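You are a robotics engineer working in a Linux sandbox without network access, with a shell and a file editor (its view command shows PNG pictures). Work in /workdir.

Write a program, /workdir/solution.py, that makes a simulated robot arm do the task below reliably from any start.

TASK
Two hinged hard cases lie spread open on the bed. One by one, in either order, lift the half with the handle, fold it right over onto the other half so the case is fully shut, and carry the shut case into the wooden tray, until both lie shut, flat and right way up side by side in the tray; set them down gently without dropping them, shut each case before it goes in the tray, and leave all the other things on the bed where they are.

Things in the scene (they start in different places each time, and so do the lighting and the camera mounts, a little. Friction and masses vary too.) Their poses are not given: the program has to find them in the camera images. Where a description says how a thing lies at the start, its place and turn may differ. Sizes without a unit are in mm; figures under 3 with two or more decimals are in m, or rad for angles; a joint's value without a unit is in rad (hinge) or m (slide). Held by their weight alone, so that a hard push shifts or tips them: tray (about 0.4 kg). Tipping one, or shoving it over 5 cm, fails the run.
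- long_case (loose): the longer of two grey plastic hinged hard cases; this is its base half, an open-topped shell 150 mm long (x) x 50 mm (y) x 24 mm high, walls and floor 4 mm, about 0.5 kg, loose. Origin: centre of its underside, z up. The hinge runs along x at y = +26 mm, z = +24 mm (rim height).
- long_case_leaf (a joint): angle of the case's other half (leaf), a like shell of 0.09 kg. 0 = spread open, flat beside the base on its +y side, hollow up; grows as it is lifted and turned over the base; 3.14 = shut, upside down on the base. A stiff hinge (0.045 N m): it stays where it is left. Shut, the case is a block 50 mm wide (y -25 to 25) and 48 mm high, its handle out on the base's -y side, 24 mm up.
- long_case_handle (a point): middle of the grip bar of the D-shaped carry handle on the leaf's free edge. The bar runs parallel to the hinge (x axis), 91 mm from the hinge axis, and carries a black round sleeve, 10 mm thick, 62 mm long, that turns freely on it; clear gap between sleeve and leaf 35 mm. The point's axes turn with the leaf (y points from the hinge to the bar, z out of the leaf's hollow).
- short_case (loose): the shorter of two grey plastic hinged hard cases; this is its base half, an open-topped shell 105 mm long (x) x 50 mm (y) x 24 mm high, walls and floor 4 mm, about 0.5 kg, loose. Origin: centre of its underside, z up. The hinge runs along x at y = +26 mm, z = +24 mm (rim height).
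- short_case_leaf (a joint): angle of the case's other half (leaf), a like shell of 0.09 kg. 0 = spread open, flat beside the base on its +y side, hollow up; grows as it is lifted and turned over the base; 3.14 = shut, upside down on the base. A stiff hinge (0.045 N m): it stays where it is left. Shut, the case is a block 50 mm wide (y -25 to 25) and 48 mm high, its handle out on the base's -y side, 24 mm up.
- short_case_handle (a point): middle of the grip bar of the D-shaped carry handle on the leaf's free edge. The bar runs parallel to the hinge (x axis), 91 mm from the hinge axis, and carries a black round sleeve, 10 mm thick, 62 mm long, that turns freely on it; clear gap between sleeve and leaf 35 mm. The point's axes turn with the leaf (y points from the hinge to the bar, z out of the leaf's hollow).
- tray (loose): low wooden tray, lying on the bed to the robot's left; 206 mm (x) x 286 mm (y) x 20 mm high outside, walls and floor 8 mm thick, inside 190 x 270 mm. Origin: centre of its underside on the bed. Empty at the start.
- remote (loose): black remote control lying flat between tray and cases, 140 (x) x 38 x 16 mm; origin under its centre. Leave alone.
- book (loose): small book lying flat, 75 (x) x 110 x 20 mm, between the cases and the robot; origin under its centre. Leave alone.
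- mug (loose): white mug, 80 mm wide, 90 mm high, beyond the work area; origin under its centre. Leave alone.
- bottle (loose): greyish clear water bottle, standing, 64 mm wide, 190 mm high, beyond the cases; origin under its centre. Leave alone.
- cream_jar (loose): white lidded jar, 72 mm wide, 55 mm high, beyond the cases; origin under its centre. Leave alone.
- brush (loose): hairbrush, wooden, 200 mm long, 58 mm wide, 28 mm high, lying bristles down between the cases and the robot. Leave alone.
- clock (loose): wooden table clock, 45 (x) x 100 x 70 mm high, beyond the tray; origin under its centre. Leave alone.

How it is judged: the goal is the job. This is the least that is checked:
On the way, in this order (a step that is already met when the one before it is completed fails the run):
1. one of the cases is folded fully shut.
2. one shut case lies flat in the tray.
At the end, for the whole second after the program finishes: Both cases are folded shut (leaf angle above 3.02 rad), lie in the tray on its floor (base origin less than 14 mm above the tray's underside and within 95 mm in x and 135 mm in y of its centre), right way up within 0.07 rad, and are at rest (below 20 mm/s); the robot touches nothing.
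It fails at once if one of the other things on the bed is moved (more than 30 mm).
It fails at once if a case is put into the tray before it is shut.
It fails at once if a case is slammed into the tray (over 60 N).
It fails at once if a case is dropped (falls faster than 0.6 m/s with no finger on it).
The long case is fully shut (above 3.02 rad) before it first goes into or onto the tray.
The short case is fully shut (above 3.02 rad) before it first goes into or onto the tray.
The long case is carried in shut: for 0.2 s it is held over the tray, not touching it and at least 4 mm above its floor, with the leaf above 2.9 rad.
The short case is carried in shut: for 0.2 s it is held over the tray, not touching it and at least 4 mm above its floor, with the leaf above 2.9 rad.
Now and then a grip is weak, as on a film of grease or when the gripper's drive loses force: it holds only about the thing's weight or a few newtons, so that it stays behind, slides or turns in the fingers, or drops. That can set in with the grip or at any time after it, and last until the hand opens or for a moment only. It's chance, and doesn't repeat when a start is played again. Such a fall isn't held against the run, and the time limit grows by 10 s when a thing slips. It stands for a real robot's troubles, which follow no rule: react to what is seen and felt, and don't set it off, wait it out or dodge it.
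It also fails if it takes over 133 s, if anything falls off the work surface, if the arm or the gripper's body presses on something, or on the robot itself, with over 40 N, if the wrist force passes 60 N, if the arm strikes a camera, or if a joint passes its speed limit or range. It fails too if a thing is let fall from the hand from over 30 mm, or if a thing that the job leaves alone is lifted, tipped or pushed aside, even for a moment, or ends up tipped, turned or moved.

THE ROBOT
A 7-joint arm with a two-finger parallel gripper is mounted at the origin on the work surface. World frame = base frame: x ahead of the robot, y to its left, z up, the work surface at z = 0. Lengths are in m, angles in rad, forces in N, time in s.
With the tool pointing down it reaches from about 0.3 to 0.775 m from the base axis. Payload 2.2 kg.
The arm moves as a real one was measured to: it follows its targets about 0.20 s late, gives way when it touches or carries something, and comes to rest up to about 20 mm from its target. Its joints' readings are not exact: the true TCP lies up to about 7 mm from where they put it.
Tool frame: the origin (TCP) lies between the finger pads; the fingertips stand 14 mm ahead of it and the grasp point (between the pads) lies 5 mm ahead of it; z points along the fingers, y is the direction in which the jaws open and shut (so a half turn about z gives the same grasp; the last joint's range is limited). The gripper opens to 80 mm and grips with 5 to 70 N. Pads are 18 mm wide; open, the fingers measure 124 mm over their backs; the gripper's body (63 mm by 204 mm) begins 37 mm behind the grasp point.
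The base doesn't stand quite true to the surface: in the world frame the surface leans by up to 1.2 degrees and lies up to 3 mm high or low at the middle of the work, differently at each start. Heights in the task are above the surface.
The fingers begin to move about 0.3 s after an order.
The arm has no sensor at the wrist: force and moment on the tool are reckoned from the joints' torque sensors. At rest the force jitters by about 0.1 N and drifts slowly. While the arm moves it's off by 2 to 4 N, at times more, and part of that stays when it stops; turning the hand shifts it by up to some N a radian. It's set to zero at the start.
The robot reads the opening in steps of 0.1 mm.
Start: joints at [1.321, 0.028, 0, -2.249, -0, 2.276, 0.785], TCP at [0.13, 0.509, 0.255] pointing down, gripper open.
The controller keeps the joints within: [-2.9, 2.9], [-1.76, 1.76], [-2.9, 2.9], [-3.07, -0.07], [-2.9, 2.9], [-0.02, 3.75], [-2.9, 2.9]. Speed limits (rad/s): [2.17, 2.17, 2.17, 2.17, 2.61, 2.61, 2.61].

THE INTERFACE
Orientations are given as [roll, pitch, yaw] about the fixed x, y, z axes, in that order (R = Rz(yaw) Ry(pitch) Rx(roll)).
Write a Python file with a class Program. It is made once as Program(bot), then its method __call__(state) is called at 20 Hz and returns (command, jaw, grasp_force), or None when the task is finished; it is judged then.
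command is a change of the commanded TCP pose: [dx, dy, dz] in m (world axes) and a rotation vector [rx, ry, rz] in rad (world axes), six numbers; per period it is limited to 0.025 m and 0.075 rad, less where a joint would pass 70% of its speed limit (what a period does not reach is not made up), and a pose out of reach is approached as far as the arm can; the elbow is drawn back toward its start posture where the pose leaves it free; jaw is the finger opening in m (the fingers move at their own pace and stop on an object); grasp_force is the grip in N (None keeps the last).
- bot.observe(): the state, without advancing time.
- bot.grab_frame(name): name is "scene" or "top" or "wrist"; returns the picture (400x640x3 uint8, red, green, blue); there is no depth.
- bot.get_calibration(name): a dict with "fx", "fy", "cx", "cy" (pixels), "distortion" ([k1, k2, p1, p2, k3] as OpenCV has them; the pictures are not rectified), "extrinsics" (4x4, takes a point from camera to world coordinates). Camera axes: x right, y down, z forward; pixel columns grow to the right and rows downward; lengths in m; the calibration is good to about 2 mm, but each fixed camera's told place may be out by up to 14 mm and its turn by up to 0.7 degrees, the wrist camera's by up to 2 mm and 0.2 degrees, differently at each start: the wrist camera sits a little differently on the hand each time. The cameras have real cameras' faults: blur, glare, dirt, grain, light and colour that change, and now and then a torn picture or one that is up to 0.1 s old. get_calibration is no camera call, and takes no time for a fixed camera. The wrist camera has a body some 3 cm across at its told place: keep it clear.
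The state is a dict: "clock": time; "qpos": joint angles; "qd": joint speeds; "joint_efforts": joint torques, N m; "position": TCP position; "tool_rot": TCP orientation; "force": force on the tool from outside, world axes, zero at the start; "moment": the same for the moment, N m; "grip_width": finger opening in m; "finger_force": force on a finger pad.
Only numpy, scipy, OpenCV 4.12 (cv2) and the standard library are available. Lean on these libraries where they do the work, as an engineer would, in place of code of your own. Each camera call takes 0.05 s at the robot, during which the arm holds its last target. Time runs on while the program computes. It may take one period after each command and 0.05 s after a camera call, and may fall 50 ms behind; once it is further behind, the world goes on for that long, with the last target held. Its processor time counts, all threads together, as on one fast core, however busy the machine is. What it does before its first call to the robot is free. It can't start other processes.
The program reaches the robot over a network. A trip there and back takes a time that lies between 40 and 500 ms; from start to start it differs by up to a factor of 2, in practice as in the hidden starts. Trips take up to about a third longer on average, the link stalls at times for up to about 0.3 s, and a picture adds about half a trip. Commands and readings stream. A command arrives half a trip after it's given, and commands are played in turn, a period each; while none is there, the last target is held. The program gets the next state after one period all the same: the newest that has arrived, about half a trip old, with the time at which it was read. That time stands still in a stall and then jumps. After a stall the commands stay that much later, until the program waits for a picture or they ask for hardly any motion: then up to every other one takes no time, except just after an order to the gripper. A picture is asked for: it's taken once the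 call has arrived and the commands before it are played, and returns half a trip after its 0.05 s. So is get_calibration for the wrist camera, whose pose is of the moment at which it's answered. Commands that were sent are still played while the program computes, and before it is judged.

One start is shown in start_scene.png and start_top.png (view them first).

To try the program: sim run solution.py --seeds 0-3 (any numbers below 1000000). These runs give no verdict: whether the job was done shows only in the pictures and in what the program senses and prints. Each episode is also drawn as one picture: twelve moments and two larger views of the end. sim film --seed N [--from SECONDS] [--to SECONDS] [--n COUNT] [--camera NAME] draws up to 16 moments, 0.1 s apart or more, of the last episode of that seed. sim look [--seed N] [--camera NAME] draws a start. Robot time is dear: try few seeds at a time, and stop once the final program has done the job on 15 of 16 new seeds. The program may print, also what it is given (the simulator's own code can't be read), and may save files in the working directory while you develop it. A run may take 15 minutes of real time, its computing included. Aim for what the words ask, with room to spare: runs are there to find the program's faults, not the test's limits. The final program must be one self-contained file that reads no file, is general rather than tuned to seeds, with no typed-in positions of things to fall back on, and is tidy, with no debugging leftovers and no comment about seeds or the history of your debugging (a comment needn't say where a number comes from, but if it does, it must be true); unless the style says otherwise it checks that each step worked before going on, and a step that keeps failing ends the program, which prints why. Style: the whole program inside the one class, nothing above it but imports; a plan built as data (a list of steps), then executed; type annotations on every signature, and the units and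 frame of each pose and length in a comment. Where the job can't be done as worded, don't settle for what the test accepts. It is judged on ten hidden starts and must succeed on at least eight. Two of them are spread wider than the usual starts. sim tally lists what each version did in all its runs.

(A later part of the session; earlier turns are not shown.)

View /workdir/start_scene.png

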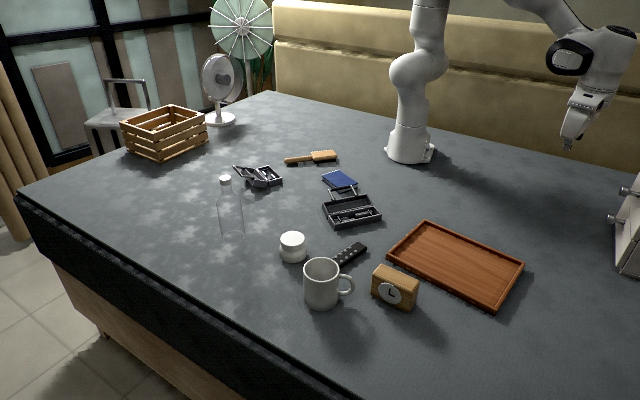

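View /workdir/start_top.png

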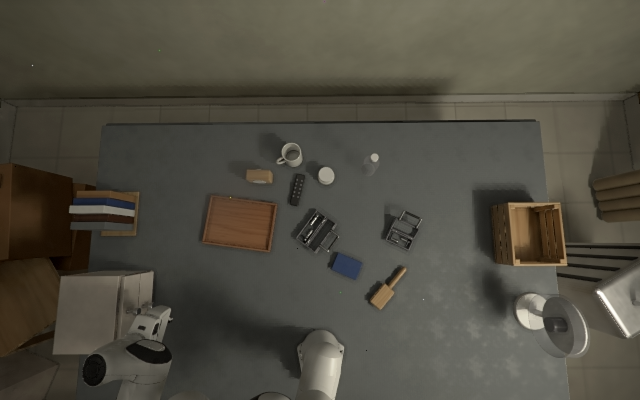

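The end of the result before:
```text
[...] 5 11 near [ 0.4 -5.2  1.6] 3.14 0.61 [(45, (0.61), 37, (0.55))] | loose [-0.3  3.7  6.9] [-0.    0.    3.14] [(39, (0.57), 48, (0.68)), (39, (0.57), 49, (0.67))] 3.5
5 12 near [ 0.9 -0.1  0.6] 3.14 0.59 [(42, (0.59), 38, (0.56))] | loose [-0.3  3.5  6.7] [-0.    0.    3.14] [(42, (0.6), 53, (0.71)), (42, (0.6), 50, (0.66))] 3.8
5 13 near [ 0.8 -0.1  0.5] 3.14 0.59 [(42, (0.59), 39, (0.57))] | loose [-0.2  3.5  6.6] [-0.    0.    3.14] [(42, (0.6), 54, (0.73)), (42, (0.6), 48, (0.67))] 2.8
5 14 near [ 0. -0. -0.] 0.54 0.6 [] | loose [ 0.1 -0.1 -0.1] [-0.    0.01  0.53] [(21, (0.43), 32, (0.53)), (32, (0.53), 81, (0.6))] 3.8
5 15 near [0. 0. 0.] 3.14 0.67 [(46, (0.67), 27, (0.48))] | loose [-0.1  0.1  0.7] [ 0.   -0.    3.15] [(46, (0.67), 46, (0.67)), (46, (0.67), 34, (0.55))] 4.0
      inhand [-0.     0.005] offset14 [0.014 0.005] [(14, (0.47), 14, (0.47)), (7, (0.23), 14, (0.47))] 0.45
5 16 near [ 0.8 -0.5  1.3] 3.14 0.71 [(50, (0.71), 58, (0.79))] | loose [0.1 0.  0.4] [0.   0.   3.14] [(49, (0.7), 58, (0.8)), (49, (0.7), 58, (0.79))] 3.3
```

```bash
cd /workdir && python3 - <<'E'
import sys; sys.path.insert(0,'dev'); from ed import F
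f=F('solution.py')
f.rep('''        outline = cls._edge_field(-view.warm, 0.03)
        return np.where(outline[..., 2:] > np.maximum(field[..., 2:], 0.5), outline, field)
''','''        outline = cls._edge_field(-light * np.tanh(view.warm / 2), 0.012 * soft)
        outline[..., 2] *= cls._edge_field(view.warm, 0.03)[..., 2]
        no_edge_near = cv2.dilate(field[..., 2], np.ones((3, 3), np.uint8)) < 0.7
        return np.where((no_edge_near & (outline[..., 2] > np.maximum(field[..., 2], 0.4)))[..., None], outline, field)
''')
f.rep("other.evidence > 1.25 * expected.evidence + 2 and other.strength > expected.strength else","other.evidence * other.strength > 1.5 * max(expected.evidence * expected.strength, 1) else")
f.save()
E
for s in 2 3 4 5; do OMP_NUM_THREADS=1 python3 dev/t6.py $s > dev/o$s.txt 2>&1 & done; wait; cat dev/o[2345].txt | sed 's/np.float64//g' | grep -E "^(. [69]|5)|inhand"; grep "fit tray" dev/out.txt
cat > dev/t7.py <<'E'
exec(open('dev/tv.py').read())
bodies={n:P._case(n,l) for n,l in P.CASE_LENGTHS.items()}; out=[]
for s,i in ((5,12),(5,16),(4,6)):
    d=pickle.load(open(f'dev/d/run{s}.pkl','rb')); k,name,r,prev,sp=d['F'][i]; cam,im,c,st,step=d['S'][k]; v=P._view(cam,im,c); b=bodies[name]; b.pose=prev
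    f=P._fit_near(v,b); e=cv2.cvtColor((P._sharp_edges(v)[...,2]*255).astype(np.uint8),8)
    im=cv2.undistort(im[:,:,::-1].copy(),np.array([[c['fx'],0,c['cx']],[0,c['fy'],c['cy']],[0,0,1]]),c['distortion']); col=[]
    for x in (e,cv2.convertScaleAbs(im,alpha=1.5)):
        x=cv2.resize(x,None,fx=3,fy=3,interpolation=cv2.INTER_CUBIC); draw(x,v,b,f[0],3,(0,255,0)); col.append(x[130:900,750:1400])
    out.append(np.vstack(col))
cv2.imwrite('m.png',np.hstack(out))
E
python3 dev/t7.py
```

View /workdir/m.png

```text
      inhand [0.002 0.054] offset14 [0.018 0.104] [(9, (0.37), 10, (0.37)), (5, (0.17), 10, (0.37))] 0.53
2 6 near [ 0.1 -0.   0. ] 3.15 0.73 [(57, (0.73), 36, (0.55))] | loose [0.1 0.  0.3] [ 0.   -0.    3.15] [(57, (0.73), 59, (0.75)), (57, (0.73), 35, (0.54))] 5.0
      inhand [0.001 0.004] offset14 [0.026 0.604] [(10, (0.4), 11, (0.47)), (6, (0.27), 11, (0.47))] 0.67
2 9 near [-0.4  0.  -0.1] 3.14 0.62 [(41, (0.62), 26, (0.47))] | loose [ 0.1 -0.   0.1] [-0.    0.    3.14] [(41, (0.62), 41, (0.62)), (41, (0.62), 30, (0.51))] 3.8
      inhand [0.002 0.06 ] offset14 [0.016 0.01 ] [(10, (0.36), 10, (0.37)), (5, (0.19), 10, (0.37))] 0.56
3 6 near [-0.1 -0.1 -0.1] 3.14 0.67 [(46, (0.67), 35, (0.56))] | loose [0.4 0.3 1.9] [ 0.   -0.    3.14] [(46, (0.68), 47, (0.68)), (46, (0.68), 34, (0.55))] 4.5
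      inhand [0.003 0.054] offset14 [0.014 0.004] [(18, (0.61), 19, (0.63)), (9, (0.39), 19, (0.63))] 0.71
3 9 near [ 0.2 -0.  -0.2] 3.14 0.65 [(49, (0.65), 30, (0.48))] | loose [-0.1 -0.   1.6] [0.   0.   3.14] [(49, (0.64), 50, (0.66)), (49, (0.64), 43, (0.59))] 4.7
      inhand [0.001 0.056] offset14 [0.016 0.106] [(14, (0.51), 13, (0.48)), (8, (0.35), 13, (0.48))] 0.61
4 6 near [ 0.9  0.2 -3.5] 3.15 0.58 [(37, (0.58), 31, (0.52))] | loose [ 0.4 -0.3  1.3] [0.   0.   3.15] [(36, (0.57), 37, (0.58)), (36, (0.57), 31, (0.52))] 4.5
      inhand [0.004 0.111] offset14 [0.018 0.111] [(16, (0.59), 16, (0.59)), (7, (0.3), 16, (0.59))] 0.7
4 9 near [ 0.2 -0.  -0.1] 3.14 0.66 [(50, (0.66), 34, (0.52))] | loose [-1.   0.2  2.8] [ 0.   -0.    3.15] [(50, (0.66), 49, (0.65)), (50, (0.66), 45, (0.62))] 4.2
5 4 near [-0. -0.  0.] 0.57 0.62 [] | loose [-0. -0.  0.] [0.   0.   0.57] [(24, (0.43), 40, (0.64)), (40, (0.64), 104, (0.63))] 4.7
5 5 near [ 0. -0.  0.] 3.14 0.46 [(29, (0.46), 15, (0.34))] | loose [-0.  -0.2  1.1] [0.   0.   3.15] [(29, (0.46), 30, (0.51)), (29, (0.46), 25, (0.33))] 5.2
      inhand [-0.001  0.039] offset14 [0.014 0.111] [(10, (0.42), 8, (0.34)), (5, (0.22), 8, (0.34))] 0.7
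5 6 near [-0.  -5.3  0.1] 3.14 0.53 [(36, (0.53), 29, (0.48))] | loose [-0.8  0.5  3.4] [ 0.   -0.    3.14] [(35, (0.52), 42, (0.62)), (35, (0.52), 42, (0.62))] 5.0
5 7 near [-0.4 -5.3  0.2] 3.14 0.54 [(37, (0.54), 30, (0.49))] | loose [-0.   0.1  0.7] [0.   0.   3.14] [(36, (0.53), 42, (0.62)), (36, (0.53), 43, (0.62))] 5.0
5 8 near [-0.3 -5.5  2.1] 3.14 0.53 [(36, (0.53), 30, (0.48))] | loose [0.  0.  0.3] [0.   0.   3.14] [(36, (0.53), 41, (0.59)), (36, (0.53), 37, (0.54))] 5.4
5 9 near [-0.4 -5.2  0.2] 3.14 0.54 [(37, (0.54), 29, (0.47))] | loose [5.5 4.6 9.7] [-0.07  0.11  3.14] [(34, (0.51), 44, (0.61)), (44, (0.61), 41, (0.59))] 3.8
5 10 near [-0.5 -5.4  1.4] 3.14 0.53 [(36, (0.53), 31, (0.49))] | loose [ 0.1 -0.   0.2] [0.   0.   3.14] [(36, (0.53), 42, (0.6)), (36, (0.53), 36, (0.54))] 3.4
5 11 near [-0.5 -5.2  0.7] 3.14 0.54 [(37, (0.54), 30, (0.48))] | loose [0.  0.1 0.6] [-0.    0.    3.14] [(37, (0.54), 42, (0.6)), (37, (0.54), 42, (0.6))] 3.0
5 12 near [-0.1 -0.1 -0.1] 3.14 0.53 [(36, (0.53), 31, (0.49))] | loose [5.4 4.4 8.9] [-0.07  0.11  3.14] [(35, (0.52), 45, (0.63)), (45, (0.63), 41, (0.57))] 3.7
5 13 near [-0.1 -0.1 -0.2] 3.14 0.53 [(36, (0.53), 33, (0.52))] | loose [4.6 5.5 7.6] [-0.1   0.09  3.14] [(35, (0.52), 45, (0.62)), (45, (0.62), 43, (0.61))] 3.3
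5 14 near [0. 0. 0.] 0.54 0.6 [] | loose [ 0.1 -0.1 -0.1] [-0.    0.01  0.53] [(21, (0.43), 32, (0.53)), (32, (0.53), 81, (0.6))] 2.3
5 15 near [ 0.  0. -0.] 3.14 0.67 [(46, (0.67), 27, (0.48))] | loose [-0.1  0.1  0.7] [0.   0.   3.15] [(46, (0.67), 46, (0.67)), (46, (0.67), 34, (0.55))] 2.5
      inhand [-0.     0.005] offset14 [0.014 0.005] [(14, (0.47), 14, (0.47)), (7, (0.23), 14, (0.47))] 0.33
5 16 near [-0.  -0.4  0.7] 3.14 0.61 [(40, (0.61), 49, (0.7))] | loose [0.1 0.1 0.6] [0.   0.   3.14] [(41, (0.62), 50, (0.72)), (41, (0.62), 48, (0.69))] 2.2
       fit tray [460.8 204.2   5. ] [ 0.001 -0.014 -0.187  0.   ] 65 0.95
       fit tray [445.1 304.9  -1.7] [ 0.001 -0.02   0.011  0.   ] 67 0.96
       fit tray [435.2 259.1   4.9] [-0.003 -0.001 -0.189  0.   ] 67 0.96
       fit tray [586.2 222.6   6. ] [ 0.004 -0.001 -0.112  0.   ] 66 0.96
```

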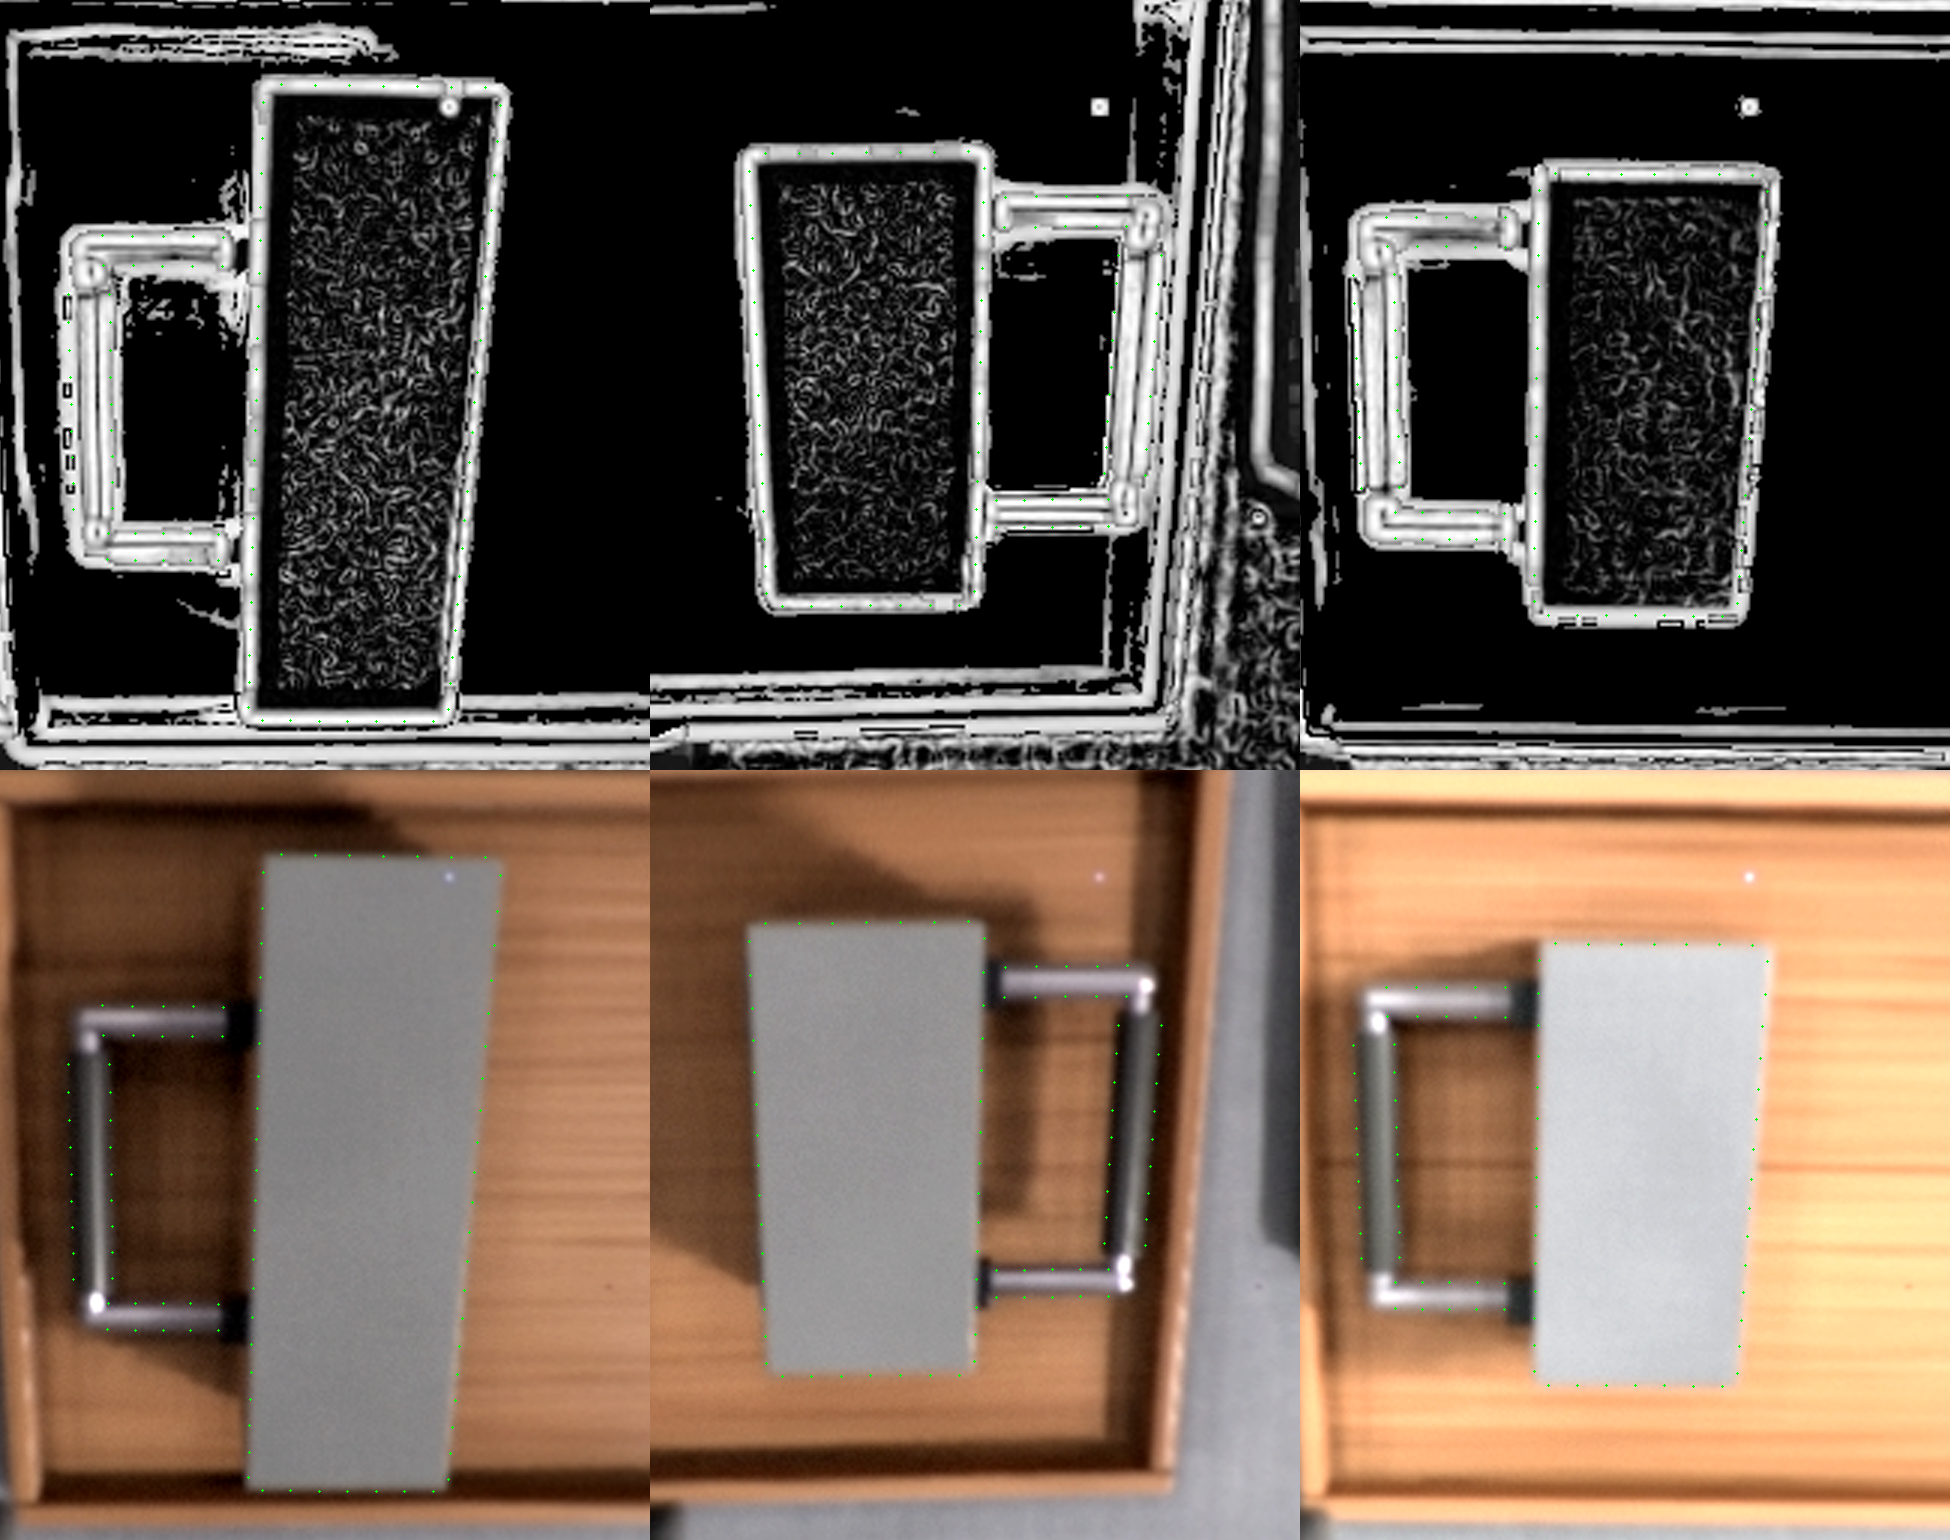

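```bash
cd /workdir && python3 - <<'E'
import sys; sys.path.insert(0,'dev'); from ed import F
f=F('solution.py')
f.between("        back_or_handle =","        image = points @",'''        sign = np.sign(facing) + edges.sleeve * np.sign(edges.radius)
        # Of a folded case only the leaf's back and the handle show well, and the sleeve lies over a shadow.
        folded = poses[:, 6] > cls.COVERED_ANGLE
        weight[folded] *= edges.on_leaf * ((edges.points[:, 2] == 0) | (edges.radius != 0)) * (1 - 0.6 * edges.sleeve)
        sign[folded] = 0
''')
f.rep("dark_rod: np.ndarray  # the rod is darker than what lies behind it","sleeve: np.ndarray  # the rod is the black sleeve").rep("rod radius, dark rod, on leaf","rod radius, sleeve, on leaf")
f.rep("outline = cls._edge_field(-light *","outline = cls._edge_field(light *")
f.save()
E
for s in 2 3 4 5; do OMP_NUM_THREADS=1 python3 dev/t6.py $s > dev/o$s.txt 2>&1 & done; wait; cat dev/o[2345].txt | sed 's/np.float64//g'
```

```text
2 4 near [0. 0. 0.] 0.4 0.63 [] | loose [0. 0. 0.] [ 0.  -0.   0.4] [(21, (0.46), 29, (0.61)), (29, (0.61), 105, (0.63))] 3.6
2 5 near [ 0. -0.  0.] 3.15 0.81 [(54, (0.81), 39, (0.64))] | loose [ 0.1 -0.   0.4] [ 0.   -0.    3.15] [(54, (0.81), 54, (0.81)), (54, (0.81), 39, (0.64))] 3.0
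      inhand [0.005 0.104] offset14 [0.02  0.104] [(9, (0.34), 8, (0.32)), (5, (0.17), 8, (0.32))] 0.4
2 6 near [ 0.2 -0.   0.2] 3.15 0.79 [(52, (0.79), 37, (0.65))] | loose [0.2 0.  0.4] [ 0.   -0.    3.15] [(52, (0.79), 54, (0.82)), (52, (0.79), 36, (0.64))] 3.2
2 7 near [0. 0. 0.] 0.24 0.71 [] | loose [-0.1 -0.   0.1] [-0.    0.    0.24] [(21, (0.5), 25, (0.59)), (21, (0.5), 115, (0.71))] 3.2
2 8 near [0.  0.1 0. ] 3.14 0.74 [(41, (0.74), 26, (0.54))] | loose [-0.2 -0.1  1.4] [-0.   -0.    3.14] [(41, (0.73), 40, (0.72)), (41, (0.73), 27, (0.56))] 2.6
      inhand [0.002 0.004] offset14 [0.016 0.004] [(9, (0.36), 9, (0.36)), (5, (0.22), 9, (0.36))] 0.36
2 9 near [-0.3  0.1 -0. ] 3.14 0.76 [(43, (0.76), 21, (0.48))] | loose [ 0.1 -0.   0.1] [-0.    0.    3.14] [(43, (0.76), 43, (0.76)), (43, (0.76), 26, (0.54))] 2.7
3 4 near [0. 0. 0.] 0.43 0.68 [] | loose [ 0. -0.  0.] [-0.01 -0.01  0.43] [(14, (0.41), 22, (0.57)), (22, (0.57), 99, (0.68))] 2.3
3 5 near [-0. -0. -0.] 3.14 0.74 [(42, (0.74), 28, (0.56))] | loose [0.4 0.4 1.8] [-0.   -0.    3.14] [(41, (0.73), 43, (0.76)), (41, (0.73), 33, (0.62))] 2.7
      inhand [0.002 0.01 ] offset14 [0.016 0.01 ] [(8, (0.29), 8, (0.29)), (4, (0.16), 8, (0.29))] 0.34
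3 6 near [-0.2  0.  -0.4] 3.14 0.79 [(45, (0.79), 32, (0.62))] | loose [0.2 0.2 1.3] [0.   0.   3.14] [(46, (0.8), 46, (0.81)), (46, (0.8), 39, (0.71))] 3.0
3 7 near [0. 0. 0.] 0.37 0.66 [] | loose [ 0.  -0.   0.1] [ 0.01 -0.01  0.37] [(23, (0.48), 23, (0.51)), (23, (0.48), 117, (0.66))] 3.1
3 8 near [0. 0. 0.] 3.15 0.76 [(50, (0.76), 32, (0.59))] | loose [0.1 0.1 0.9] [ 0.   -0.    3.15] [(50, (0.77), 51, (0.78)), (50, (0.77), 36, (0.65))] 3.7
      inhand [0.002 0.054] offset14 [0.014 0.004] [(13, (0.46), 14, (0.48)), (7, (0.29), 14, (0.48))] 0.57
3 9 near [ 0.2  0.  -0.1] 3.14 0.79 [(52, (0.79), 28, (0.52))] | loose [ 0.3 -0.   1.2] [0.   0.   3.14] [(52, (0.79), 53, (0.8)), (52, (0.79), 38, (0.63))] 4.3
4 4 near [0. 0. 0.] 0.6 0.65 [] | loose [ 0. -0.  0.] [ 0.  -0.   0.6] [(19, (0.46), 23, (0.51)), (19, (0.46), 94, (0.65))] 2.8
4 5 near [0.1 0.4 0.8] 3.14 0.65 [(35, (0.65), 26, (0.54))] | loose [ 0.   0.  -0.4] [ 0.   -0.    3.14] [(35, (0.65), 36, (0.67)), (35, (0.65), 30, (0.59))] 2.7
      inhand [-0.001  0.056] offset14 [0.005 0.044] [(12, (0.42), 9, (0.36)), (8, (0.31), 9, (0.36))] 0.37
4 6 near [ 0.8  0.5 -3.6] 3.14 0.71 [(39, (0.71), 26, (0.55))] | loose [ 0.2 -0.4  5.2] [ 0.   -0.    3.15] [(38, (0.69), 38, (0.7)), (38, (0.69), 28, (0.57))] 3.4
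4 7 near [0. 0. 0.] 0.47 0.67 [] | loose [ 0.   0.  -0.1] [0.01 0.01 0.47] [(18, (0.42), 33, (0.69)), (33, (0.69), 113, (0.67))] 4.4
4 8 near [-0.1 -0.  -0. ] 3.15 0.53 [(29, (0.53), 18, (0.4))] | loose [ 0.1 -0.1  0.1] [ 0.   -0.    3.15] [(29, (0.53), 29, (0.53)), (29, (0.53), 28, (0.35))] 3.1
      inhand [0.004 0.111] offset14 [0.018 0.111] [(13, (0.48), 13, (0.48)), (4, (0.2), 13, (0.48))] 0.66
4 9 near [ 0.2 -0.1 -0.2] 3.14 0.77 [(50, (0.77), 29, (0.54))] | loose [-1.   0.1  2.7] [ 0.01 -0.    3.15] [(52, (0.79), 50, (0.77)), (52, (0.79), 40, (0.66))] 3.6
5 4 near [-0. -0.  0.] 0.57 0.62 [] | loose [-0. -0.  0.] [0.   0.   0.57] [(20, (0.43), 29, (0.62)), (29, (0.62), 104, (0.63))] 3.3
5 5 near [ 0.1 -0.1  0. ] 3.14 0.5 [(27, (0.5), 15, (0.37))] | loose [-0.  -0.2  1.2] [0.   0.   3.15] [(27, (0.51), 28, (0.51)), (27, (0.51), 25, (0.33))] 3.3
      inhand [-0.001  0.039] offset14 [0.016 0.011] [(8, (0.35), 9, (0.39)), (4, (0.19), 9, (0.39))] 0.4
5 6 near [ 0.1 -5.   0.8] 3.14 0.73 [(46, (0.73), 26, (0.51))] | loose [-0.9  0.4  2.9] [-0.   -0.    3.14] [(45, (0.71), 47, (0.73)), (45, (0.71), 37, (0.66))] 3.5
5 7 near [-0.7 -4.9  1.9] 3.14 0.74 [(48, (0.74), 26, (0.5))] | loose [-0.1  0.   1. ] [ 0.   -0.    3.14] [(47, (0.73), 51, (0.79)), (47, (0.73), 39, (0.67))] 3.5
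5 8 near [-0.5 -5.1  3.5] 3.14 0.74 [(48, (0.74), 26, (0.5))] | loose [ 0.3  0.1 -1.3] [-0.    0.    3.14] [(47, (0.74), 51, (0.78)), (47, (0.74), 34, (0.61))] 3.4
5 9 near [-0.4 -4.8  0.8] 3.14 0.75 [(49, (0.75), 26, (0.5))] | loose [ 0.3 -0.1  0.3] [-0.    0.    3.14] [(48, (0.75), 50, (0.77)), (48, (0.75), 32, (0.57))] 3.5
5 10 near [-0.7 -5.   2.7] 3.14 0.75 [(49, (0.75), 28, (0.53))] | loose [ 0.4 -0.1 -0.7] [-0.    0.    3.14] [(50, (0.76), 51, (0.78)), (50, (0.76), 51, (0.78))] 3.2
5 11 near [-0.5 -4.9  1.1] 3.14 0.76 [(49, (0.76), 26, (0.5))] | loose [-0.3 -0.   1.4] [0.   0.   3.14] [(47, (0.73), 51, (0.79)), (47, (0.73), 42, (0.68))] 3.2
5 12 near [-0.1  0.3  0.6] 3.14 0.77 [(50, (0.77), 28, (0.53))] | loose [-0.1 -0.   1.1] [-0.    0.    3.14] [(47, (0.74), 51, (0.78)), (47, (0.74), 33, (0.58))] 3.3
5 13 near [-0.1  0.2  0.6] 3.14 0.76 [(49, (0.76), 28, (0.53))] | loose [-0.1 -0.   0.7] [-0.    0.    3.14] [(48, (0.74), 52, (0.79)), (48, (0.74), 32, (0.57))] 3.3
5 14 near [0. 0. 0.] 0.54 0.6 [] | loose [ 0.1 -0.1 -0.1] [-0.    0.01  0.53] [(18, (0.46), 24, (0.51)), (18, (0.46), 81, (0.6))] 2.4
5 15 near [ 0.  0. -0.] 3.14 0.67 [(36, (0.67), 24, (0.52))] | loose [-0.1  0.1  0.7] [ 0.   -0.    3.15] [(36, (0.67), 36, (0.67)), (36, (0.67), 30, (0.59))] 2.6
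      inhand [0.001 0.005] offset14 [0.014 0.005] [(12, (0.4), 12, (0.39)), (7, (0.22), 12, (0.39))] 0.33
5 16 near [ 0.6 -0.1 -0.5] 3.15 0.69 [(38, (0.69), 34, (0.65))] | loose [-1.   0.2 -0.2] [0.   0.   3.15] [(38, (0.69), 44, (0.78)), (38, (0.69), 34, (0.65))] 2.8
```

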